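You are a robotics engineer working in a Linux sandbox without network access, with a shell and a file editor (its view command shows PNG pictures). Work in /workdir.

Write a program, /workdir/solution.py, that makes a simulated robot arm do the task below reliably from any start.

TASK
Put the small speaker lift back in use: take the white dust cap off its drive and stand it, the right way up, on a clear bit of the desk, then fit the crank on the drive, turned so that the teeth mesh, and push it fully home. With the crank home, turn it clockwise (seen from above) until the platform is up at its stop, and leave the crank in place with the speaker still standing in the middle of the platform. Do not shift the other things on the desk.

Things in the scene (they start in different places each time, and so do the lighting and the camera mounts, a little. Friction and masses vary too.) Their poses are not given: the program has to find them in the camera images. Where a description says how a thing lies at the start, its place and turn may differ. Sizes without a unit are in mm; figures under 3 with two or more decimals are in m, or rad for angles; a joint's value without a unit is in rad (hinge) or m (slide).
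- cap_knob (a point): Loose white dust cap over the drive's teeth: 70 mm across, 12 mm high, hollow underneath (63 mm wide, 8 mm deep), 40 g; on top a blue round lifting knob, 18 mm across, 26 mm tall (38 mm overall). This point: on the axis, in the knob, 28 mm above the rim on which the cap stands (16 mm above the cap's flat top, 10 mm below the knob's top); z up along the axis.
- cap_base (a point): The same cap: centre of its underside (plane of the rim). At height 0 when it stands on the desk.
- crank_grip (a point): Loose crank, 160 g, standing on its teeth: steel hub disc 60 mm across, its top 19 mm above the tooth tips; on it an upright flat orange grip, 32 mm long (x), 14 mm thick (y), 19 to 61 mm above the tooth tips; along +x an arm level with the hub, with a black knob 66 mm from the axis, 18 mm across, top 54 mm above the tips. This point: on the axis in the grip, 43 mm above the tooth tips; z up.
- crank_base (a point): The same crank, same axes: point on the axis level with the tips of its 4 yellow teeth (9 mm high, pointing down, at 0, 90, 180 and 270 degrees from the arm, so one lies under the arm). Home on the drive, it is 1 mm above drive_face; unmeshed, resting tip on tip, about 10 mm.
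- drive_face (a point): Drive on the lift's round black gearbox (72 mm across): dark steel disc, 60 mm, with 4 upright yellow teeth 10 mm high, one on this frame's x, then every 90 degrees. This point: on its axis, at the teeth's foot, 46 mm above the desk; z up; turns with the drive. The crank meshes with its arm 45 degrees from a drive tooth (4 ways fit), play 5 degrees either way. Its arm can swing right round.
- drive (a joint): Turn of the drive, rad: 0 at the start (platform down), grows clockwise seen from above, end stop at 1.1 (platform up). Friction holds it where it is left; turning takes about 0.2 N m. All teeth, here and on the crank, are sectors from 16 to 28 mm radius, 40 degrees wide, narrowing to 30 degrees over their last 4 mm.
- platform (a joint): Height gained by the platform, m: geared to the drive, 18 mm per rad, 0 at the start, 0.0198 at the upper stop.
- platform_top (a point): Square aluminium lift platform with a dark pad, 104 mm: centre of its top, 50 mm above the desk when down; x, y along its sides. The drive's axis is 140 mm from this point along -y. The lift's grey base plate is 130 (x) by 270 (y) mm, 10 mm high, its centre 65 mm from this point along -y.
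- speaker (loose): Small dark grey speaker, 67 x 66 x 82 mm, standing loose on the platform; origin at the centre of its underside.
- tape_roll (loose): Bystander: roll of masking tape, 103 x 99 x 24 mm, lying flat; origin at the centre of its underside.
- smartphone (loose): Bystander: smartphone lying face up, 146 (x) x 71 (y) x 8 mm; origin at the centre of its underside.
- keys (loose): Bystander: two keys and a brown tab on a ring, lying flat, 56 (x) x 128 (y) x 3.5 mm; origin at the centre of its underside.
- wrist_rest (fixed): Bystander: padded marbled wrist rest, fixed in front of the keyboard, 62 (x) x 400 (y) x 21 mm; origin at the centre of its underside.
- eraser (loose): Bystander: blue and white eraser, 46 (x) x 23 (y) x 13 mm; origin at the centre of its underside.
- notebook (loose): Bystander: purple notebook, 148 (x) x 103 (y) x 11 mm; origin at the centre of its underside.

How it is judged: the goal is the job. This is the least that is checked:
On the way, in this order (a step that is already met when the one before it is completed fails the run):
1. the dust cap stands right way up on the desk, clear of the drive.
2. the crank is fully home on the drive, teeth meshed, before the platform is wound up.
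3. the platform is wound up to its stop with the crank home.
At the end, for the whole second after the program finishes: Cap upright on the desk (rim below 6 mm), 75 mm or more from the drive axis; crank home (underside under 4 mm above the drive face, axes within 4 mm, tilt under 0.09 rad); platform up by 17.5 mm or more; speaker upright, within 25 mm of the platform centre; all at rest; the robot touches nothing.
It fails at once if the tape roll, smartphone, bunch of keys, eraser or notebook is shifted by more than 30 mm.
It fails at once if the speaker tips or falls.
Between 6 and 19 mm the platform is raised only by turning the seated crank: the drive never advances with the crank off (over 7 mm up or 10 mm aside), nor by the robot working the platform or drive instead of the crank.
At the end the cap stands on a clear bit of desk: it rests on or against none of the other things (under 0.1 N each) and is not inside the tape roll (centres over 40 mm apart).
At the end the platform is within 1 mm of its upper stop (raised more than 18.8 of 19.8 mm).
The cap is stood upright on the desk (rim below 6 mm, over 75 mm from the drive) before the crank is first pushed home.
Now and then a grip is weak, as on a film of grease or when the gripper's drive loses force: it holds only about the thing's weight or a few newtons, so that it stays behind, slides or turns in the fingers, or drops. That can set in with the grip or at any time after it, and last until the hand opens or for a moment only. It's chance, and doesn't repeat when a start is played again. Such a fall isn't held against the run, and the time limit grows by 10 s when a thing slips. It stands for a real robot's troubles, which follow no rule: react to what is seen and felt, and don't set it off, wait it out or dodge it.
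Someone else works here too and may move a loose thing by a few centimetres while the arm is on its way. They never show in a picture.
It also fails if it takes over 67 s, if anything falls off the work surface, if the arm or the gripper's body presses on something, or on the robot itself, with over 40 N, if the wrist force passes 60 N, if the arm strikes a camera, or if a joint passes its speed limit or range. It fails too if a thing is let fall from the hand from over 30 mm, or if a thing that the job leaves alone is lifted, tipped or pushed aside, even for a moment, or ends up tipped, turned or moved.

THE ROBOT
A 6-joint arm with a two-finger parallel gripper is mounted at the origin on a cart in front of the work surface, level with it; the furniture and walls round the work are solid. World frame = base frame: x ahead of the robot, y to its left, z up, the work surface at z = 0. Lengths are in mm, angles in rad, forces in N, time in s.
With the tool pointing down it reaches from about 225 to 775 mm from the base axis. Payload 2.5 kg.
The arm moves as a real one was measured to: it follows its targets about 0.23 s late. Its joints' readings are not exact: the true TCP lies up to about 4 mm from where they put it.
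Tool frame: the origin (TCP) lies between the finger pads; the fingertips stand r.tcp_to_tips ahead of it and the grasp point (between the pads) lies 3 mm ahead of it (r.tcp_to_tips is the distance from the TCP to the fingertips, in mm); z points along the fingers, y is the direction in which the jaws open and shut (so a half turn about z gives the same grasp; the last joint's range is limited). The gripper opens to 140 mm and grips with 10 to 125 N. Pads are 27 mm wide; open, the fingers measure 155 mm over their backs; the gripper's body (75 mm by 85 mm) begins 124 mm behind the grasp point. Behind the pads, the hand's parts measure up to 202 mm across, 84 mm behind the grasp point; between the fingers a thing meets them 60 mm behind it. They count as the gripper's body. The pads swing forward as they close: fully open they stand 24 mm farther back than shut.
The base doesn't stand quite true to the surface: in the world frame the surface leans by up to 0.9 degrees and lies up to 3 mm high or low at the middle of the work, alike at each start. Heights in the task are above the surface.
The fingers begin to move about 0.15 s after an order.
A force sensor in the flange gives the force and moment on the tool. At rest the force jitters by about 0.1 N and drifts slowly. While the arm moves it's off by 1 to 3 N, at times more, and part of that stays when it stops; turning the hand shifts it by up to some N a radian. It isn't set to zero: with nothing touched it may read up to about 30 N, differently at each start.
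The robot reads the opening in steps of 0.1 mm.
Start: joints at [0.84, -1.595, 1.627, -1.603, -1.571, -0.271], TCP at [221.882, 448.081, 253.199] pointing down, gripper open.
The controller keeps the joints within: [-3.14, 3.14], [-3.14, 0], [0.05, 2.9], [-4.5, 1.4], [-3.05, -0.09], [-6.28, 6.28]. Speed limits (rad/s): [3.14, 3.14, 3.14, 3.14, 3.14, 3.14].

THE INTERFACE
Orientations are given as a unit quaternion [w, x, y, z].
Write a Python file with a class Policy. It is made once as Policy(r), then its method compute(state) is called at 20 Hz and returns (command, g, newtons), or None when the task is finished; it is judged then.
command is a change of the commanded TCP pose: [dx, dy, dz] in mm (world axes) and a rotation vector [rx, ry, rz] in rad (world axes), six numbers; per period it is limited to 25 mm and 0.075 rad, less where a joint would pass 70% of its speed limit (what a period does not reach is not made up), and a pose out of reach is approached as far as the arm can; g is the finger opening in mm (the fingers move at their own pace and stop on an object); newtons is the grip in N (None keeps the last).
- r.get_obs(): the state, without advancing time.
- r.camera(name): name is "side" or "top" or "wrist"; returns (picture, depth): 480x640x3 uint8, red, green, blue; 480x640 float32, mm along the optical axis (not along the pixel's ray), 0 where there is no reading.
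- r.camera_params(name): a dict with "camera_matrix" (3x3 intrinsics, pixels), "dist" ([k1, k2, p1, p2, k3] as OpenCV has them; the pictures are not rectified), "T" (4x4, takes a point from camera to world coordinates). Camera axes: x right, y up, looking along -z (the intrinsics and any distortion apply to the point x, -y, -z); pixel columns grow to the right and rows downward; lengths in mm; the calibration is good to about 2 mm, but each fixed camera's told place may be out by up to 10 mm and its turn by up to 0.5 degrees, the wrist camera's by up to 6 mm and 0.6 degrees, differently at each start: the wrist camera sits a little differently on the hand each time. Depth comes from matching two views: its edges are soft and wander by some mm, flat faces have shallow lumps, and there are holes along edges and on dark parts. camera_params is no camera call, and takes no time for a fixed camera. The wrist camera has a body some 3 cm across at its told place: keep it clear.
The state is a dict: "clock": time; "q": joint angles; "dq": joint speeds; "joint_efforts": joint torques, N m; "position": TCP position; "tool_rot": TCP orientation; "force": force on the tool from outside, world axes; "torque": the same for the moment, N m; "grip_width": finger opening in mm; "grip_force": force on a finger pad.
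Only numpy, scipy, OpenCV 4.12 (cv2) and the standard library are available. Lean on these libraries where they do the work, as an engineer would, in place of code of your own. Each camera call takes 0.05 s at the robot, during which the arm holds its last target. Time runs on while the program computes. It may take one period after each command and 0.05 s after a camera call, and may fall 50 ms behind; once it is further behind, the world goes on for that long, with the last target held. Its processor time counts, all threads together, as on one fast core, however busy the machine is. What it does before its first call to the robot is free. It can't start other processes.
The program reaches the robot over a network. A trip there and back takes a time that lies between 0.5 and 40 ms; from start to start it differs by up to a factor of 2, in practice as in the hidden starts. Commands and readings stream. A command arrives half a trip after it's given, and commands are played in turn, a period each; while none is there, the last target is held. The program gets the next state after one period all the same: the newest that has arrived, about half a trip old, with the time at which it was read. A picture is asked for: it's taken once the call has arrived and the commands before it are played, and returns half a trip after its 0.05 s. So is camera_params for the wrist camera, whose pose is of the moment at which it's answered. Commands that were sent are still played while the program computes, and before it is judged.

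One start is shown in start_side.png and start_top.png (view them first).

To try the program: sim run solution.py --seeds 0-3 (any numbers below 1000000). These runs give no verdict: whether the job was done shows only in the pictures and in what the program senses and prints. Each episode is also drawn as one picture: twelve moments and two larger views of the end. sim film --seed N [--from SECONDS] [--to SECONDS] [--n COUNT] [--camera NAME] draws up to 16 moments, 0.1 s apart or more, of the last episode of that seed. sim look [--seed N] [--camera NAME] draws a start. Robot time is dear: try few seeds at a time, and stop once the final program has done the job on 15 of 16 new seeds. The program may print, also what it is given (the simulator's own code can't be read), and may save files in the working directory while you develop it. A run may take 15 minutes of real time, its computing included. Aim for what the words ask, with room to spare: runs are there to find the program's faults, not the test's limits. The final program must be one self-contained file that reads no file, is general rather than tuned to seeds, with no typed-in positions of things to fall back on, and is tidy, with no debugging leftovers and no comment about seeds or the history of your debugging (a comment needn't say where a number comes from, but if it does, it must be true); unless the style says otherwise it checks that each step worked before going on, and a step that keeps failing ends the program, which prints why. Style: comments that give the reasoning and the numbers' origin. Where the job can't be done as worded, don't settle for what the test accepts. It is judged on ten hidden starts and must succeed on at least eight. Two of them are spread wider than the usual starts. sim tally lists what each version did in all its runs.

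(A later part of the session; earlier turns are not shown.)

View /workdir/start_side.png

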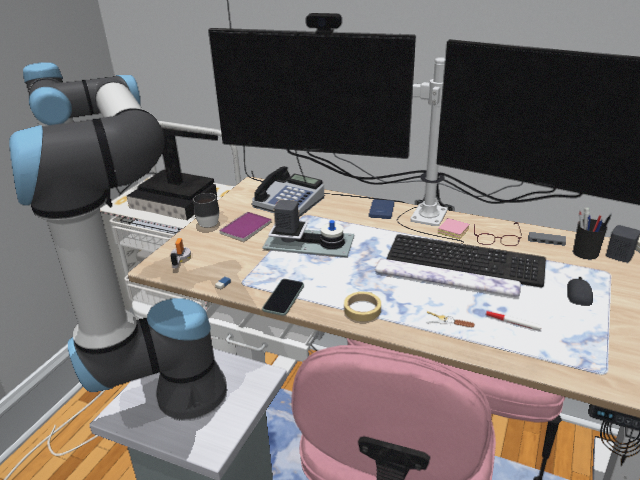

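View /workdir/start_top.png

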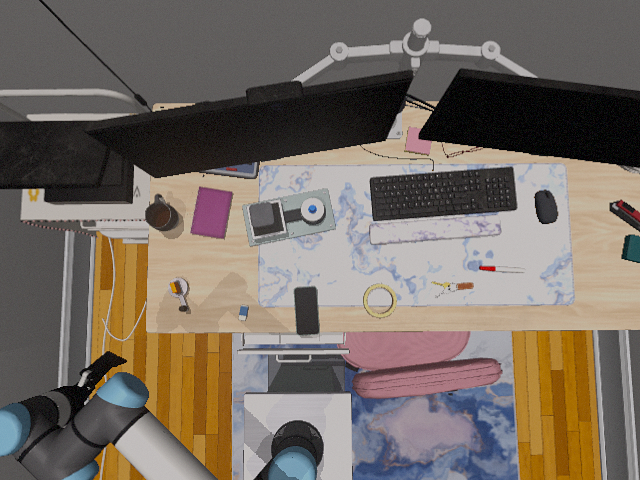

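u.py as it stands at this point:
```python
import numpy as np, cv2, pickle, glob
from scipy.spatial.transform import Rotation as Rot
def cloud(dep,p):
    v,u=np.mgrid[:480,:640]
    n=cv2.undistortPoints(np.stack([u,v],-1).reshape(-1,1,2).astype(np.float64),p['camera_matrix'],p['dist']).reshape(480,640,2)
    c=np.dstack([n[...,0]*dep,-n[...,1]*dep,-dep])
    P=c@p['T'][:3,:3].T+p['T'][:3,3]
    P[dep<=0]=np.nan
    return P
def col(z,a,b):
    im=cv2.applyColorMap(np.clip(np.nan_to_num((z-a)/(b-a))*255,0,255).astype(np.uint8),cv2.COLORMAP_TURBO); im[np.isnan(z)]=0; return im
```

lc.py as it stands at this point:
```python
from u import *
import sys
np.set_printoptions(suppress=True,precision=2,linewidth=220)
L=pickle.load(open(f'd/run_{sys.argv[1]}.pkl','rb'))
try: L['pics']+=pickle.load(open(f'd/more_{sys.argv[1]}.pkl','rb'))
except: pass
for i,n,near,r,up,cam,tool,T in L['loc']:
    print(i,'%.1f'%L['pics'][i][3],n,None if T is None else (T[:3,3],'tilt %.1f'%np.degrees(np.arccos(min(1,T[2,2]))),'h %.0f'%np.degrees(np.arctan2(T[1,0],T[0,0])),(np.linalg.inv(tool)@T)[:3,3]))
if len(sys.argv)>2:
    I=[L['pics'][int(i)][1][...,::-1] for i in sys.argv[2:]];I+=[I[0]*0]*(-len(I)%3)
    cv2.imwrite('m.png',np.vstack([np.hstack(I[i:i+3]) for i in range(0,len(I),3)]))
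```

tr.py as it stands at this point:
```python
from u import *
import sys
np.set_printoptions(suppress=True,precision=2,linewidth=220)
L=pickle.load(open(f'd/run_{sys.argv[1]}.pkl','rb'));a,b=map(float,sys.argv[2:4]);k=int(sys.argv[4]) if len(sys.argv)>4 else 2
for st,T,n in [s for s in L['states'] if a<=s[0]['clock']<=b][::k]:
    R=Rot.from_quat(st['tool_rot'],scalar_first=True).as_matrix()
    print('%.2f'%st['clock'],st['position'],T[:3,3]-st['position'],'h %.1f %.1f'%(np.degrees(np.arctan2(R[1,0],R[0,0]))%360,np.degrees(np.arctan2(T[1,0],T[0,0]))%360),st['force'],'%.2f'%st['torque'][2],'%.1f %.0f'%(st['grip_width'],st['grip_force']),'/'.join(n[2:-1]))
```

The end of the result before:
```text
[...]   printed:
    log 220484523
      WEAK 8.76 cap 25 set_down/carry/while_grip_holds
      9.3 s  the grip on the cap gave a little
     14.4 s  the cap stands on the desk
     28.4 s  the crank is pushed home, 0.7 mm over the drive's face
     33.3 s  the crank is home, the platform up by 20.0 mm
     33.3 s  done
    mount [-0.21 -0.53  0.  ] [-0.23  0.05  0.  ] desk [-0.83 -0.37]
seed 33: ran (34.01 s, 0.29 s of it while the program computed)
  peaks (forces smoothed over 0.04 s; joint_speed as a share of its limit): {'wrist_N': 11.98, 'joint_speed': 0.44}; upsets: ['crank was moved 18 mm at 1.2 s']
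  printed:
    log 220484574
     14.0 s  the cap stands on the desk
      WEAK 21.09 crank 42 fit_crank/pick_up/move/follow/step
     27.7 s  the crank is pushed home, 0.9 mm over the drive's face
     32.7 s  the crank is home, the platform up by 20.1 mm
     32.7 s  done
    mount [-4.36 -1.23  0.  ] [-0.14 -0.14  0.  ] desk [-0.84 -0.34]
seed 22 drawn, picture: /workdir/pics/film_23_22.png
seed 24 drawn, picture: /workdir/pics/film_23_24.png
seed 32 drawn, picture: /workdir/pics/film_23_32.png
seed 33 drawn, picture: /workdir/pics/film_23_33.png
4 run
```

```bash
cd /workdir; sed -i 's/Part("crank", (4, 26)/Part("crank", (4, 28)/' solution.py; cat > mp.py <<'E'
from u import *
import sys
rows=[]
for id in sys.argv[1:]:
    L=pickle.load(open(f'd/run_{id}.pkl','rb'));M=L['map']
    a=col(M['height'],-10,140);b=np.dstack([M['bare']*200]*3).astype(np.uint8)
    im=[]
    for x in (a,b):
        x=cv2.resize(x,None,fx=3,fy=3,interpolation=0)
        for st,T,n in L['states']:
            if 'carry' in n: cv2.circle(x,(int((T[1,3]+750)*.6),int((T[0,3]-150)*.6)),1,(0,0,255) if T[2,3]>105 else (0,255,0),-1)
        im.append(x[::-1,::-1][50:420,100:800])
    i=[l[0] for l in L['loc'] if l[1]=='crank'][1]
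    p=L['pics'][i][1];h=cv2.cvtColor(p,cv2.COLOR_RGB2HSV);print(h[280:290,328:334].mean((0,1)))
    rows.append(np.hstack(im+[p[60:430,100:540,::-1]]))
cv2.imwrite('m.png',np.vstack(rows))
E
python3 mp.py 220484676 220484221 220484523 220484574
cat > inj.py <<'E'

_Q=Policy
class Policy(_Q):
    """Development only: lets go of the part at a chosen distance from the drive."""
    def hook(s,st,names):
        if not hasattr(s,'plan'):
            s.plan=[list(p) for p in PLAN]; s.n=0
        a=s.arm
        if s.plan and a.holding and a.holding.name==s.plan[0][0] and 'carry' in names:
            d=gap(a.measured(),s.drive)
            if (d>s.plan[0][1]) if s.plan[0][0]=='cap' else (d<s.plan[0][1]):
                print('  INJECT',round(st['clock'],2),s.plan.pop(0),round(d)); s.n=6; s.wd=a.holding.width+3
    def post(s,out,st,names):
        if s.n>0 and out is not None:
            s.n-=1; return out[0],s.wd,out[2]
        return out
E
(cat inj.py; echo "PLAN=[('cap',75),('crank',240)]") > i1.py; python3 mkdev.py False i1.py; sim run dev.py --seeds 40,41,42
```

View /workdir/m.png

```text
[ 12.13333333 199.18333333 129.83333333]
[ 18.35       183.8        223.01666667]
[ 12.25       200.51666667 133.4       ]
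[ 12.         198.58333333 172.85      ]
seed 40: ran (38.09 s, 0.23 s of it while the program computed)
  peaks (forces smoothed over 0.04 s; joint_speed as a share of its limit): {'wrist_N': 19.12, 'joint_speed': 0.45}
  printed:
    log 220615993
      INJECT 9.9 ['cap', 75] 84
      WEAK 10.10 cap 0 set_down/carry/while_grip_holds
     10.4 s  the cap slipped out of the fingers
     12.5 s  the cap stands on the desk
      INJECT 20.7 ['crank', 240] 237
      WEAK 20.90 crank 0 fit_crank/carry/while_grip_holds
     21.2 s  the crank slipped out of the fingers
     31.7 s  the crank is pushed home, 0.6 mm over the drive's face
     36.7 s  the crank is home, the platform up by 20.3 mm
     36.7 s  done
    mount [0.61 2.91 0.  ] [-0.18  0.25  0.  ] desk [-0.82 -0.31]
seed 41: ran (39.7 s, 0.65 s of it while the program computed)
  peaks (forces smoothed over 0.04 s; joint_speed as a share of its limit): {'wrist_N': 15.67, 'joint_speed': 0.45}; upsets: ['crank was moved 15 mm at 1.1 s']
  printed:
    log 220615393
      INJECT 10.29 ['cap', 75] 85
      WEAK 10.49 cap 0 set_down/carry/while_grip_holds
     10.8 s  the cap slipped out of the fingers
     12.9 s  the cap stands on the desk
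      INJECT 21.95 ['crank', 240] 238
      WEAK 22.15 crank 0 fit_crank/carry/while_grip_holds
     22.5 s  the crank slipped out of the fingers
     33.4 s  the crank is pushed home, 0.7 mm over the drive's face
     38.3 s  the crank is home, the platform up by 19.6 mm
     38.3 s  done
    mount [-3.64 -0.08  0.  ] [ 0.28  0.47 -0.  ] desk [-0.84 -0.33]
seed 42: ran (38.23 s, 0.33 s of it while the program computed)
  peaks (forces smoothed over 0.04 s; joint_speed as a share of its limit): {'wrist_N': 17.79, 'joint_speed': 0.46}
  printed:
    log 220615962
      INJECT 9.81 ['cap', 75] 76
      WEAK 10.01 cap 0 set_down/carry/while_grip_holds
     10.4 s  the cap slipped out of the fingers
     12.3 s  the cap stands on the desk
      INJECT 20.76 ['crank', 240] 234
      WEAK 20.96 crank 0 fit_crank/carry/while_grip_holds
     21.3 s  the crank slipped out of the fingers
     31.8 s  the crank is pushed home, 0.8 mm over the drive's face
     36.9 s  the crank is home, the platform up by 19.9 mm
     36.9 s  done
    mount [1.68 1.92 0.  ] [ 0.13 -0.26  0.  ] desk [-0.82 -0.32]
seed 40 drawn, picture: /workdir/pics/film_26_40.png
seed 41 drawn, picture: /workdir/pics/film_26_41.png
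seed 42 drawn, picture: /workdir/pics/film_26_42.png
3 run
```

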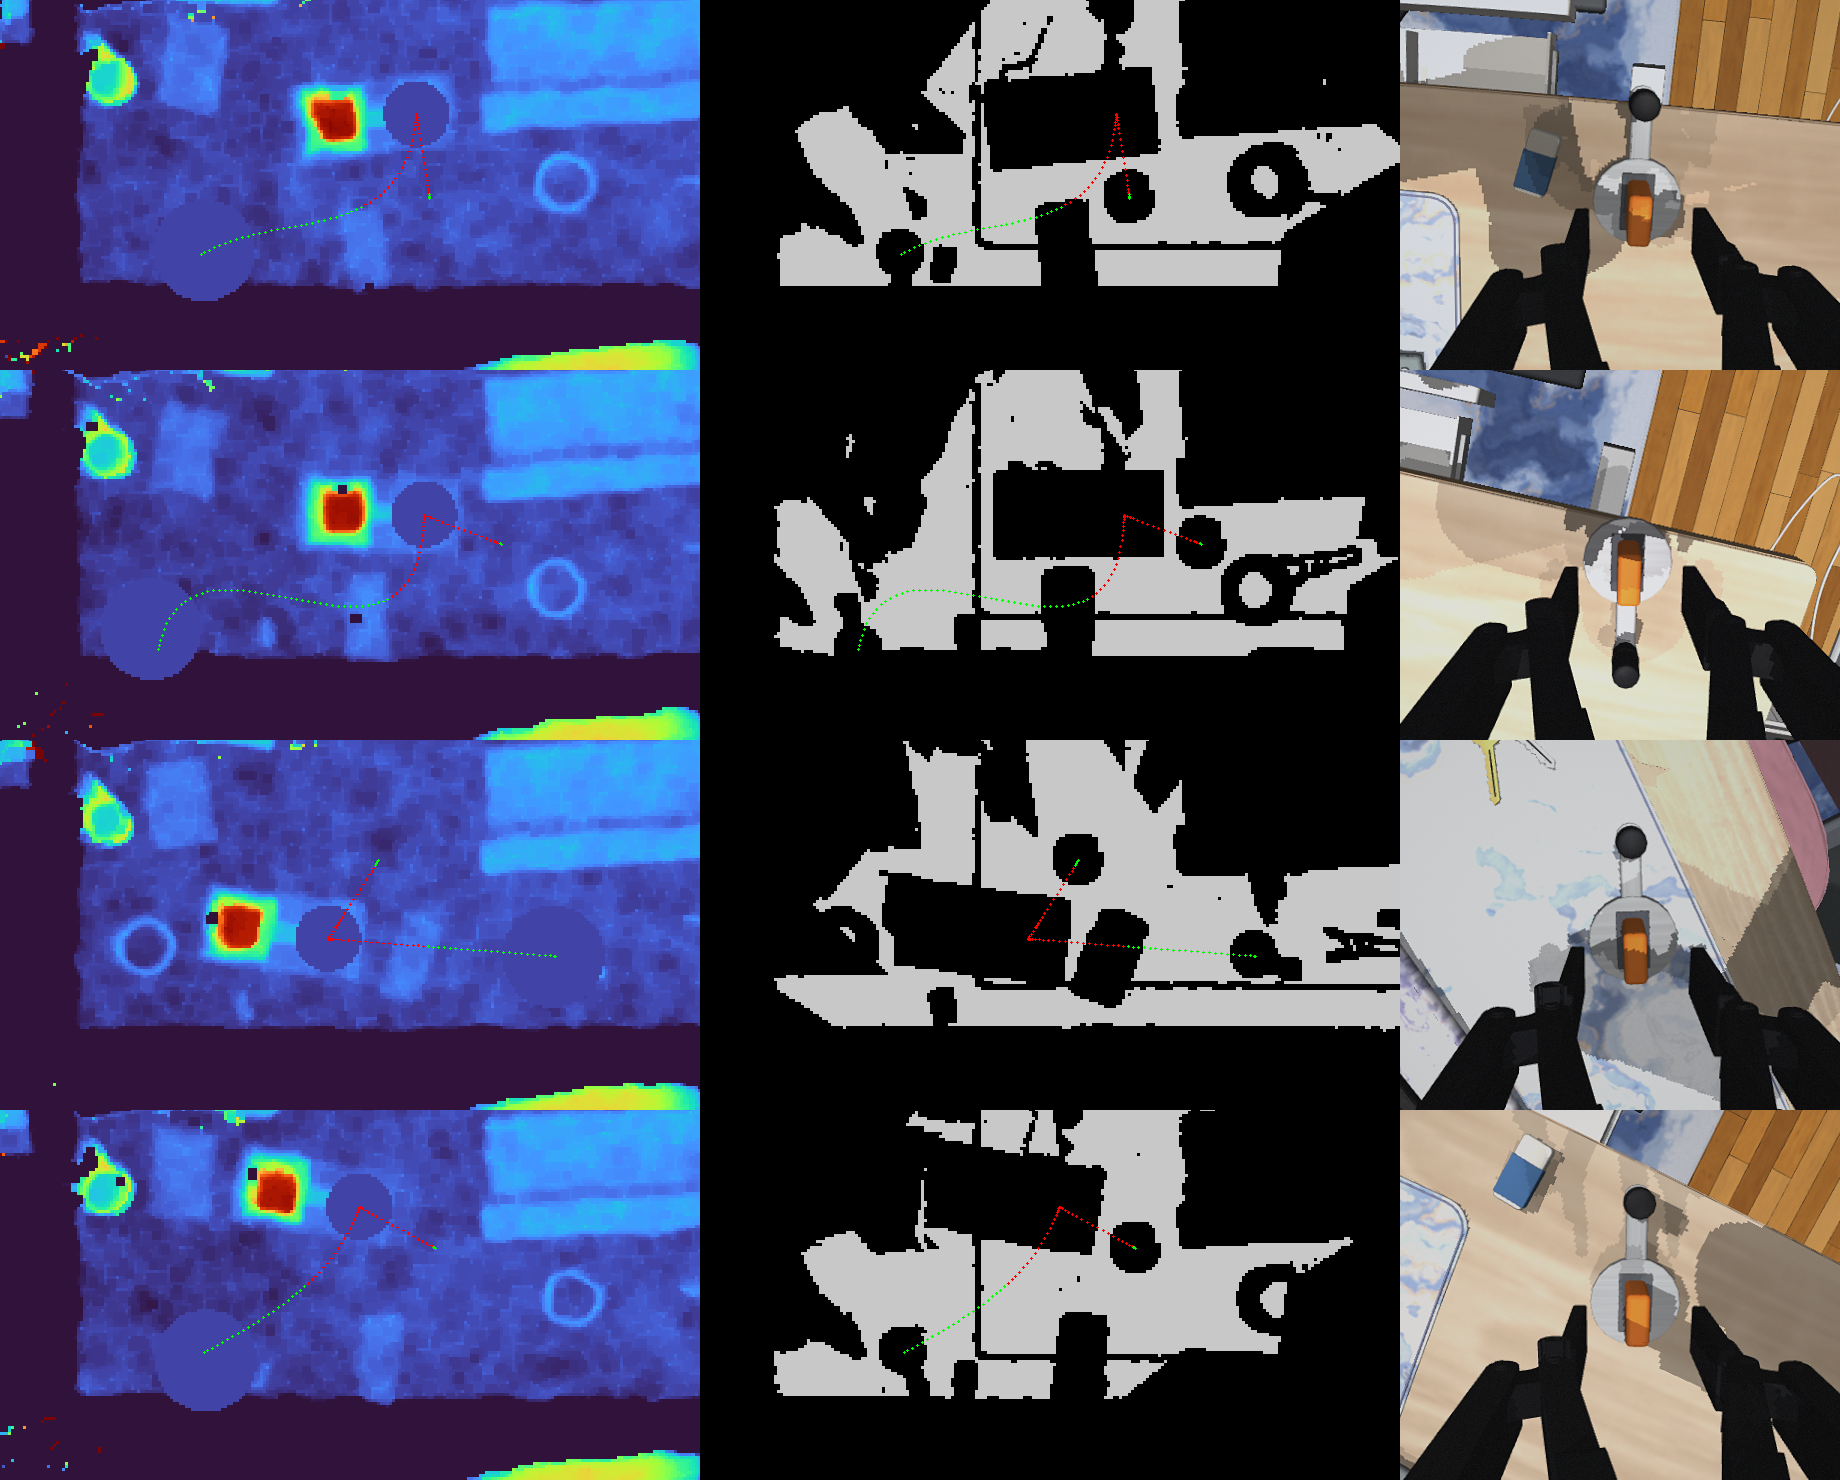

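```bash
cd /workdir; rm d/run* d/more*; (cat inj.py; echo "PLAN=[('cap',22)]") > i1.py; python3 mkdev.py False i1.py; cp dev.py devA.py; (cat inj.py; echo "PLAN=[('crank',85)]") > i1.py; python3 mkdev.py False i1.py; cp dev.py devB.py;  (cat inj.py; echo "PLAN=[('crank',35)]") > i1.py; python3 mkdev.py False i1.py; cp dev.py devC.py
cat > i2.py <<'E'

_Q=Policy
class Policy(_Q):
    def measure_drive(s):
        yield from _Q.measure_drive(s)
        s.drive=s.drive@pose((4,2,0),0.3); print('  INJECT wrong drive')
E
python3 mkdev.py False i2.py; cp dev.py devD.py
sim run devA.py --seeds 44,45; sim run devB.py --seeds 46,47; sim run devC.py --seeds 48; sim run devD.py --seeds 49
```

```text
seed 44: ran (40.83 s, 0.23 s of it while the program computed)
  peaks (forces smoothed over 0.04 s; joint_speed as a share of its limit): {'wrist_N': 14.73, 'joint_speed': 0.43}
  printed:
    log 220739452
      INJECT 9.77 ['cap', 22] 29
      WEAK 9.97 cap 0 set_down/carry/while_grip_holds
     10.3 s  the cap slipped out of the fingers
     12.3 s  the cap is not standing clear: moving it again
     20.8 s  the cap stands on the desk
     34.5 s  the crank is pushed home, 0.3 mm over the drive's face
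     39.5 s  the crank is home, the platform up by 19.7 mm
     39.5 s  done
    mount [-0.31  3.67  0.  ] [ 0.2   0.55 -0.  ] desk [-0.84 -0.31]
seed 45: ran (50.32 s, 0.9 s of it while the program computed)
  peaks (forces smoothed over 0.04 s; joint_speed as a share of its limit): {'wrist_N': 16.24, 'joint_speed': 0.45}
  printed:
    log 220739269
      WEAK 8.48 cap 19 pick_up/move/follow/step
      9.9 s  no firm grip on the cap: gripping again
      WEAK 12.74 cap 22 pick_up/move/follow/step
      INJECT 13.91 ['cap', 22] 29
     14.5 s  the cap slipped out of the fingers
     16.5 s  the cap is not standing clear: moving it again
      WEAK 19.52 cap 5 pick_up/move/follow/step
     20.9 s  no firm grip on the cap: gripping again
     29.3 s  the cap stands on the desk
     43.9 s  the crank is pushed home, 0.5 mm over the drive's face
     48.9 s  the crank is home, the platform up by 19.9 mm
     48.9 s  done
    mount [3.16 0.62 0.  ] [ 0.36  0.05 -0.  ] desk [-0.86 -0.34]
seed 44 drawn, picture: /workdir/pics/film_28_44.png
seed 45 drawn, picture: /workdir/pics/film_28_45.png
2 run
seed 46: ran (34.26 s, 0.31 s of it while the program computed)
  peaks (forces smoothed over 0.04 s; joint_speed as a share of its limit): {'wrist_N': 17.35, 'joint_speed': 0.45}
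  printed:
    log 220908216
     14.6 s  the cap stands on the desk
      INJECT 23.13 ['crank', 85] 80
      WEAK 23.33 crank 0 fit_crank/carry/while_grip_holds
     23.9 s  the grip on the crank gave a little
     27.9 s  the crank is pushed home, 0.6 mm over the drive's face
     32.9 s  the crank is home, the platform up by 18.8 mm
     32.9 s  done
    mount [-2.55 -0.78  0.  ] [-0.23 -0.4   0.  ] desk [-0.82 -0.3 ]
seed 47: ran (46.04 s, 0.28 s of it while the program computed)
  peaks (forces smoothed over 0.04 s; joint_speed as a share of its limit): {'wrist_N': 16.92, 'joint_speed': 0.44}
  printed:
    log 220907962
     14.0 s  the cap stands on the desk
      INJECT 23.41 ['crank', 85] 76
      WEAK 23.61 crank 0 fit_crank/carry/while_grip_holds
     24.2 s  the grip on the crank gave a little
     24.2 s  putting the crank down for a new grip
     39.8 s  the crank is pushed home, 0.8 mm over the drive's face
     44.7 s  the crank is home, the platform up by 20.2 mm
     44.7 s  done
    mount [-2.27  1.61  0.  ] [ 0.59  0.2  -0.  ] desk [-0.84 -0.32]
seed 46 drawn, picture: /workdir/pics/film_30_46.png
seed 47 drawn, picture: /workdir/pics/film_30_47.png
2 run
seed 48: ran (53.38 s, 0.43 s of it while the program computed)
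  peaks (forces smoothed over 0.04 s; joint_speed as a share of its limit): {'wrist_N': 19.11, 'joint_speed': 0.46}; upsets: ['crank was moved 16 mm at 2.4 s']
  printed:
    log 221041270
     14.0 s  the cap stands on the desk
      WEAK 21.12 crank 13 fit_crank/pick_up/move/follow/step
     22.5 s  no firm grip on the crank: gripping again
      WEAK 25.46 crank 42 fit_crank/pick_up/move/follow/step
     27.0 s  no firm grip on the crank: gripping again
      INJECT 31.92 ['crank', 35] 31
      WEAK 32.12 crank 0 fit_crank/carry/settle/step
     32.4 s  putting the crank down for a new grip
     47.0 s  the crank is pushed home, 0.5 mm over the drive's face
     52.0 s  the crank is home, the platform up by 19.7 mm
     52.0 s  done
    mount [-3.73  2.95  0.  ] [ 0.04 -0.41  0.  ] desk [-0.83 -0.33]
seed 48 drawn, picture: /workdir/pics/film_31_48.png
1 run
seed 49: ran (44.77 s, 0.29 s of it while the program computed)
  peaks (forces smoothed over 0.04 s; joint_speed as a share of its limit): {'wrist_N': 16.36, 'joint_speed': 0.44}; upsets: ['crank was moved 26 mm at 17.4 s']
  printed:
    log 221198399
     14.4 s  the cap stands on the desk
      INJECT wrong drive
     24.8 s  no firm grip on the crank: gripping again
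     30.9 s  no firm grip on the crank: gripping again
     37.0 s  no firm grip on the crank: gripping again
     43.1 s  no firm grip on the crank: gripping again
     43.5 s  stopped: the crank keeps slipping
    mount [-3.07 -3.01  0.  ] [-0.11  0.23 -0.  ] desk [-0.83 -0.33]
seed 49 drawn, picture: /workdir/pics/film_32_49.png
1 run
```

```bash
cd /workdir; python3 lc.py 221198399 10 11 12 13 14 15 | tail -22; python3 tr.py 221198399 20.5 25 3; python3 tr.py 220908216 30 32 2; python3 lc.py 220908216 | tail -7;  python3 lc.py 220907962 | tail -13; python3 lc.py 221041270 | tail -11;  python3 lc.py 220739452 | sed -n 5,13p
```

View /workdir/m.png

```text
2 5.4 cap (array([654.12, -78.1 ,  51.73]), 'tilt 0.9', 'h -0', array([  3.22,   4.17, 128.34]))
2 5.4 cap (array([649.79, -82.21,  51.66]), 'tilt 1.0', 'h -0', array([  1.79,   3.47, 128.34]))
2 5.4 cap (array([654.78, -81.91,  47.67]), 'tilt 0.2', 'h 0', array([ -1.28,   0.45, 128.34]))
3 7.1 cap (array([654.78, -81.98,  47.51]), 'tilt 0.3', 'h 0', array([ 0.02,  0.09, 72.24]))
4 8.1 cap (array([654.77, -81.81,  47.29]), 'tilt 0.2', 'h 0', array([-0.14,  0.04, 43.47]))
5 9.2 cap (array([654.83, -81.71,  60.49]), 'tilt 0.3', 'h 0', array([-0.17,  0.14, 43.22]))
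6 10.8 cap (array([ 517.84, -117.21,   53.12]), 'tilt 0.1', 'h 0', array([-0.26,  0.07, 43.21]))
7 14.3 cap (array([ 517.68, -117.69,   -0.29]), 'tilt 0.2', 'h 0', array([ -0.66,  -0.17, 112.14]))
9 16.2 drive (array([655.12, -81.54,  45.91]), 'tilt 0.0', 'h -42', array([-0.49,  0.2 , 79.91]))
10 18.3 crank (array([ 490.71, -348.28,   -0.41]), 'tilt 0.3', 'h 78', array([-13.58,  19.45, 190.41]))
11 20.1 crank (array([ 490.49, -349.21,   -0.64]), 'tilt 0.2', 'h 82', array([ 1.18,  0.03, 95.35]))
12 21.2 crank (array([ 490.62, -348.64,   -0.82]), 'tilt 0.3', 'h 81', array([-0.72, -0.06, 52.41]))
13 22.3 crank None
14 26.2 crank (array([ 490.73, -348.82,   -0.51]), 'tilt 0.2', 'h 83', array([-0.06, -0.25, 94.56]))
15 27.3 crank (array([ 490.87, -349.03,   -0.73]), 'tilt 0.1', 'h 84', array([ 0.07, -0.31, 52.42]))
16 28.4 crank None
17 32.3 crank (array([ 490.49, -349.24,   -0.48]), 'tilt 0.1', 'h 85', array([ 0.19,  0.29, 94.62]))
18 33.4 crank (array([ 490.78, -348.84,   -0.79]), 'tilt 0.3', 'h 85', array([-0.42, -0.17, 52.54]))
19 34.5 crank None
20 38.4 crank (array([ 490.58, -349.25,   -0.57]), 'tilt 0.0', 'h 86', array([ 0.17,  0.23, 94.65]))
21 39.5 crank (array([ 490.91, -349.02,   -0.8 ]), 'tilt 0.1', 'h 87', array([-0.21, -0.32, 52.45]))
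22 40.6 crank None
20.51 [ 489.61 -348.98   84.89] [  0.05  -0.39 -22.18] h 258.8 260.6 [ 3.89 -1.87  1.01] -0.07 56.0 0 fit_crank/pick_up/reach_for/move/follow
20.66 [ 489.71 -349.28   71.36] [  0.02  -0.34 -18.99] h 259.9 261.5 [ 5.05 -1.25  1.85] -0.03 56.0 0 fit_crank/pick_up/reach_for/move/follow
20.81 [ 489.68 -349.45   59.29] [ 0.06 -0.2  -7.88] h 260.9 261.6 [ 4.32 -1.63  0.8 ] -0.06 56.0 0 fit_crank/pick_up/reach_for/settle
20.96 [ 489.69 -349.55   53.75] [ 0.05 -0.09 -2.34] h 261.3 261.6 [ 3.83 -1.46  1.41] -0.05 56.0 0 fit_crank/pick_up/reach_for/settle
21.11 [ 489.72 -349.61   52.06] [ 0.02 -0.03 -0.65] h 261.5 261.6 [ 4.13 -1.51  1.03] -0.07 56.0 0 fit_crank/pick_up/reach_for/settle
21.32 [ 489.73 -349.64   51.5 ] [ 0.01 -0.01 -0.09] h 261.5 261.6 [ 4.29 -1.77  1.03] -0.06 56.0 0 fit_crank/pick_up/close_on/wait
21.48 [ 489.74 -349.64   51.43] [ 0.   -0.   -0.02] h 261.6 261.6 [ 4.45 -1.63  1.09] -0.05 37.8 0 fit_crank/pick_up/close_on/wait
21.62 [ 489.92 -349.85   51.74] [-0.18  0.2  -0.33] h 261.6 261.6 [ 4.2  -2.42  3.67] -0.07 11.0 79 fit_crank/pick_up/close_on/wait
21.77 [ 489.91 -349.84   51.74] [-0.21  0.18  2.15] h 261.6 261.6 [ 4.55 -2.54  3.7 ] -0.10 11.0 79 fit_crank/pick_up/move/follow
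21.93 [ 489.58 -349.51   52.92] [-0.02 -0.2  10.77] h 261.6 261.6 [ 3.62 -1.98 -1.3 ] -0.08 11.0 79 fit_crank/pick_up/move/follow
22.07 [ 489.57 -349.62   58.97] [-0.03 -0.1   6.44] h 261.6 261.6 [ 4.2  -1.07 -0.87] -0.05 11.0 79 fit_crank/pick_up/settle
22.23 [ 489.55 -349.69   63.27] [-0.01 -0.03  2.14] h 261.6 261.6 [ 4.31 -0.62 -0.88] -0.05 11.0 79 fit_crank/pick_up/settle
22.44 [ 489.49 -349.66   64.94] [ 0.06 -0.06 -0.23] h 261.6 261.6 [ 4.07 -1.25 -0.42] -0.04 11.0 79 fit_crank/pick_up/lower/press_down
22.59 [ 489.49 -349.65   64.79] [ 0.08 -0.06 -1.13] h 261.6 261.6 [ 3.97 -1.15 -0.51] -0.05 11.0 79 fit_crank/pick_up/lower/press_down
22.74 [ 489.49 -349.64   64.02] [ 0.09 -0.07 -1.4 ] h 261.6 261.6 [ 4.14 -0.84 -0.61] -0.03 11.0 79 fit_crank/pick_up/lower/press_down
22.89 [ 489.5  -349.63   63.04] [ 0.09 -0.07 -1.48] h 261.6 261.6 [ 4.25 -1.73 -0.59] -0.03 11.0 79 fit_crank/pick_up/lower/press_down
23.04 [ 489.52 -349.62   62.01] [ 0.09 -0.08 -1.5 ] h 261.6 261.6 [ 4.26 -1.19 -0.42] -0.04 11.0 79 fit_crank/pick_up/lower/press_down
23.19 [ 489.53 -349.61   60.97] [ 0.09 -0.08 -1.51] h 261.6 261.6 [ 4.07 -1.24 -0.16] -0.03 11.0 79 fit_crank/pick_up/lower/press_down
23.34 [ 489.55 -349.61   59.93] [ 0.09 -0.08 -1.52] h 261.6 261.6 [ 3.82 -1.74 -0.7 ] -0.07 11.0 79 fit_crank/pick_up/lower/press_down
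23.49 [ 489.56 -349.6    58.87] [ 0.09 -0.08 -1.51] h 261.6 261.6 [ 3.96 -1.59 -0.35] -0.04 11.0 79 fit_crank/pick_up/lower/press_down
23.64 [ 489.57 -349.6    57.82] [ 0.1  -0.07 -1.51] h 261.6 261.6 [ 3.95 -1.15  0.34] -0.03 11.0 79 fit_crank/pick_up/lower/press_down
23.79 [ 489.59 -349.59   56.78] [ 0.09 -0.07 -1.51] h 261.6 261.6 [ 3.44 -1.13  0.07] -0.03 11.0 79 fit_crank/pick_up/lower/press_down
23.94 [ 489.61 -349.59   55.73] [ 0.09 -0.07 -1.52] h 261.6 261.6 [ 3.83 -1.47 -0.03] -0.04 11.0 79 fit_crank/pick_up/lower/press_down
24.09 [ 489.62 -349.58   54.68] [ 0.1  -0.07 -1.52] h 261.6 261.6 [ 3.36 -1.33  0.06] -0.05 11.0 79 fit_crank/pick_up/lower/press_down
24.24 [ 489.63 -349.58   53.62] [ 0.1  -0.07 -1.51] h 261.6 261.6 [ 3.93 -1.76  0.13] -0.07 11.0 79 fit_crank/pick_up/lower/press_down
24.39 [ 489.65 -349.58   52.58] [ 0.1  -0.07 -1.51] h 261.6 261.6 [ 4.09 -1.75 -0.36] -0.07 11.0 79 fit_crank/pick_up/lower/press_down
24.54 [ 489.73 -349.64   51.71] [ 0.04  0.   -1.7 ] h 261.6 261.6 [ 2.39 -0.26  6.7 ] -0.04 11.0 80 fit_crank/pick_up/lower/press_down
24.69 [ 489.93 -349.83   51.66] [-0.19  0.18 -0.13] h 261.6 261.6 [ 1.4   0.02 10.95] -0.07 11.0 80 fit_crank/pick_up/lower/press_down/wait
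24.84 [ 489.9  -349.81   51.72] [-0.16  0.16 -0.19] h 261.6 261.6 [ 3.03 -1.61  5.79] -0.08 11.0 79 fit_crank/pick_up/let_go/wait
24.99 [ 489.8  -349.71   51.62] [-0.06  0.07 -0.08] h 261.6 261.6 [ 3.4  -2.4   1.73] -0.08 16.8 0 fit_crank/pick_up/let_go/wait
30.03 [ 613.94 -116.19  113.35] [ 0.08 -0.05 -0.82] h 192.9 190.2 [-2.53 -4.71 15.75] 0.27 9.7 81 wind
30.13 [ 613.98 -116.38  113.36] [ 0.06  0.   -0.81] h 191.6 189.3 [-2.4  -4.47 15.55] 0.26 9.7 81 wind
30.23 [ 614.02 -116.55  113.36] [ 0.05  0.03 -0.8 ] h 190.5 188.4 [-2.42 -5.37 15.13] 0.28 9.7 81 wind
30.33 [ 614.04 -116.68  113.37] [ 0.04  0.02 -0.8 ] h 189.6 187.6 [-2.47 -5.47 14.56] 0.26 9.7 81 wind
30.43 [ 614.06 -116.82  113.36] [ 0.04  0.02 -0.79] h 188.7 186.7 [-2.4  -5.15 14.87] 0.26 9.7 81 wind
30.53 [ 614.07 -116.95  113.37] [ 0.04  0.01 -0.8 ] h 187.8 185.9 [-2.74 -4.79 15.29] 0.27 9.7 81 wind
30.63 [ 614.09 -117.08  113.37] [ 0.03  0.01 -0.8 ] h 187.0 185.0 [-2.72 -4.2  15.21] 0.25 9.7 81 wind
30.73 [ 614.1  -117.22  113.37] [ 0.03  0.   -0.78] h 186.1 184.1 [-3.03 -4.54 15.67] 0.30 9.7 81 wind
30.83 [ 614.06 -117.19  113.36] [ 0.09 -0.17 -0.76] h 185.3 183.3 [-4.09 -3.2  16.48] 0.43 9.7 81 wind
30.93 [ 614.05 -117.25  113.38] [ 0.1  -0.25 -0.75] h 184.4 182.4 [-4.01 -2.77 15.91] 0.78 9.7 81 wind
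31.03 [ 614.07 -117.32  113.38] [ 0.07  0.09 -0.74] h 183.6 184.0 [-4.58 -2.89 16.  ] 1.10 9.7 82 wind
31.13 [ 614.08 -117.34  113.39] [ 0.06  0.1  -0.75] h 183.3 184.0 [-4.49 -3.06 15.86] 1.15 9.7 82 wind/wait
31.23 [ 614.07 -117.36  113.4 ] [ 0.07  0.12 -0.76] h 183.6 184.0 [-4.37 -3.33 15.57] 1.01 9.7 82 wind/wait
31.33 [ 614.06 -117.33  113.39] [ 0.08  0.1  -0.75] h 183.8 184.0 [-4.53 -3.71 15.69] 0.91 9.7 81 let_go/wait
31.43 [ 614.06 -117.25  113.09] [ 0.08  0.02 -0.45] h 183.9 184.0 [ 3.18 -4.68  2.81] 0.06 17.6 0 let_go/wait
31.53 [ 614.14 -117.24  112.7 ] [ 0.    0.   -0.06] h 183.9 184.0 [ 3.52 -4.58  3.26] 0.04 42.5 0 let_go/wait
31.63 [ 614.14 -117.24  112.65] [-0.01 -0.    0.62] h 184.0 184.0 [ 3.64 -4.67  3.42] 0.05 55.9 0 move/follow
31.73 [ 614.08 -117.21  112.8 ] [-0.02 -0.05  5.46] h 184.0 184.0 [ 3.36 -4.83  3.07] 0.06 56.0 0 move/follow
31.83 [ 614.02 -117.22  114.51] [-0.11 -0.1  13.63] h 184.0 184.0 [ 3.36 -4.88  2.82] 0.07 56.0 0 move/follow
31.93 [ 613.95 -117.24  119.36] [-0.2  -0.13 19.78] h 184.0 184.0 [ 4.09 -5.87  2.51] 0.05 56.0 0 move/follow
11 19.7 crank (array([ 482.23, -260.46,   -0.53]), 'tilt 0.3', 'h 22', array([ 0.24,  0.09, 95.34]))
12 20.8 crank (array([ 482.45, -260.57,   -0.7 ]), 'tilt 0.2', 'h 23', array([-0.31,  0.  , 52.4 ]))
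13 21.9 crank (array([ 481.85, -259.3 ,   12.19]), 'tilt 0.2', 'h 28', array([-0.26,  1.35, 52.4 ]))
14 23.9 crank (array([ 597.63, -136.4 ,   56.06]), 'tilt 6.3', 'h 79', array([15.97,  1.04, 62.76]))
15 24.9 crank (array([ 605.98, -117.05,   65.82]), 'tilt 0.6', 'h 77', array([15.48,  0.35, 62.76]))
16 27.9 crank (array([ 606.29, -117.16,   46.54]), 'tilt 0.3', 'h 76', array([15.32,  0.72, 62.81]))
17 32.9 crank (array([ 605.9 , -117.49,   46.98]), 'tilt 0.2', 'h 6', array([ 21.21,  -0.12, 116.22]))
10 17.9 crank (array([ 522.87, -295.8 ,   -0.25]), 'tilt 0.2', 'h 70', array([  1.27,   1.33, 190.25]))
11 19.5 crank (array([ 522.71, -296.03,   -0.14]), 'tilt 0.3', 'h 73', array([ 0.11,  0.13, 95.02]))
12 20.5 crank (array([ 522.9 , -296.07,   -0.19]), 'tilt 0.2', 'h 73', array([-0.15, -0.03, 52.37]))
13 21.7 crank (array([ 522.52, -295.54,   12.8 ]), 'tilt 0.4', 'h 74', array([-0.49,  0.4 , 52.16]))
14 24.2 crank (array([631.81, -49.63,  57.02]), 'tilt 10.1', 'h 65', array([13.46,  1.25, 61.99]))
15 26.7 crank (array([516.39, 192.77,  45.42]), 'tilt 9.3', 'h 65', array([13.4 ,  1.1 , 62.05]))
16 31.1 crank (array([517.98, 193.72,  -1.6 ]), 'tilt 0.2', 'h 61', array([ 12.2 ,   0.23, 121.25]))
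17 32.1 crank (array([518.02, 193.52,  -1.78]), 'tilt 0.1', 'h 61', array([ 0.09,  0.02, 95.29]))
18 33.2 crank (array([518.05, 193.53,  -1.65]), 'tilt 0.3', 'h 61', array([-0.13,  0.05, 52.09]))
19 34.3 crank (array([517.58, 193.91,  11.29]), 'tilt 0.6', 'h 64', array([-0.3 ,  0.56, 52.06]))
20 36.8 crank (array([639.15, -33.63,  66.21]), 'tilt 0.3', 'h 63', array([-0.49,  0.69, 52.04]))
21 39.8 crank (array([639.63, -34.39,  47.22]), 'tilt 0.6', 'h 63', array([-0.08,  0.87, 52.16]))
22 44.6 crank (array([639.46, -34.81,  47.35]), 'tilt 0.2', 'h -8', array([ -0.66,  -0.57, 106.25]))
18 29.3 crank (array([ 464.84, -175.79,   -0.32]), 'tilt 0.3', 'h -24', array([ 0.06, -0.25, 52.51]))
19 30.4 crank (array([ 464.88, -175.1 ,   12.53]), 'tilt 0.4', 'h -22', array([ 0.24,  0.38, 52.5 ]))
20 32.4 crank (array([607.3 , -38.25,  47.39]), 'tilt 0.3', 'h 55', array([-0.8 , -0.32, 71.72]))
21 34.9 crank (array([ 511.42, -306.37,   32.44]), 'tilt 0.3', 'h 61', array([-0.7 ,  1.29, 72.12]))
22 38.4 crank (array([ 512.31, -307.68,   -0.27]), 'tilt 0.2', 'h 55', array([ -0.44,   0.09, 126.9 ]))
23 39.3 crank (array([ 512.53, -307.67,   -0.32]), 'tilt 0.2', 'h 56', array([ 0.06, -0.17, 95.2 ]))
24 40.4 crank (array([ 512.69, -307.62,   -0.34]), 'tilt 0.4', 'h 57', array([-0.26, -0.3 , 52.36]))
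25 41.5 crank (array([ 512.28, -307.54,   12.58]), 'tilt 0.3', 'h 57', array([-0.09,  0.01, 52.21]))
26 44.0 crank (array([606.02, -38.93,  66.06]), 'tilt 0.3', 'h 57', array([ 0.06,  0.23, 52.34]))
27 47.0 crank (array([607.01, -38.8 ,  46.87]), 'tilt 0.0', 'h 55', array([ 0.14,  0.02, 52.25]))
28 51.9 crank (array([606.11, -38.84,  47.17]), 'tilt 0.1', 'h -13', array([  0.49,  -0.36, 106.14]))
4 8.1 cap (array([ 668.97, -101.69,   47.47]), 'tilt 0.2', 'h -0', array([-0.23,  0.18, 43.42]))
5 9.1 cap (array([ 668.91, -101.81,   60.6 ]), 'tilt 0.2', 'h -0', array([-0.15,  0.07, 43.22]))
6 12.2 cap (array([ 563.3 , -116.08,   -0.08]), 'tilt 0.3', 'h 0', array([ -8.48,   2.61, 189.96]))
8 13.7 cap (array([ 563.32, -115.9 ,   -0.55]), 'tilt 0.2', 'h 0', array([-0.17, -0.03, 72.62]))
9 14.7 cap (array([ 563.32, -115.85,   -0.66]), 'tilt 0.2', 'h 0', array([-0.15,  0.03, 43.38]))
10 15.8 cap (array([ 563.4 , -116.02,   12.49]), 'tilt 0.2', 'h 0', array([-0.2 , -0.13, 43.17]))
11 17.5 cap (array([ 482.88, -192.18,   32.99]), 'tilt 0.1', 'h -0', array([-0.29,  0.03, 43.18]))
12 20.8 cap (array([ 482.57, -192.72,   -0.26]), 'tilt 0.1', 'h -0', array([ -0.49,  -0.19, 112.1 ]))
14 22.9 drive (array([ 669.2 , -101.55,   46.1 ]), 'tilt 0.0', 'h -3', array([-0.3 ,  0.14, 79.84]))
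```

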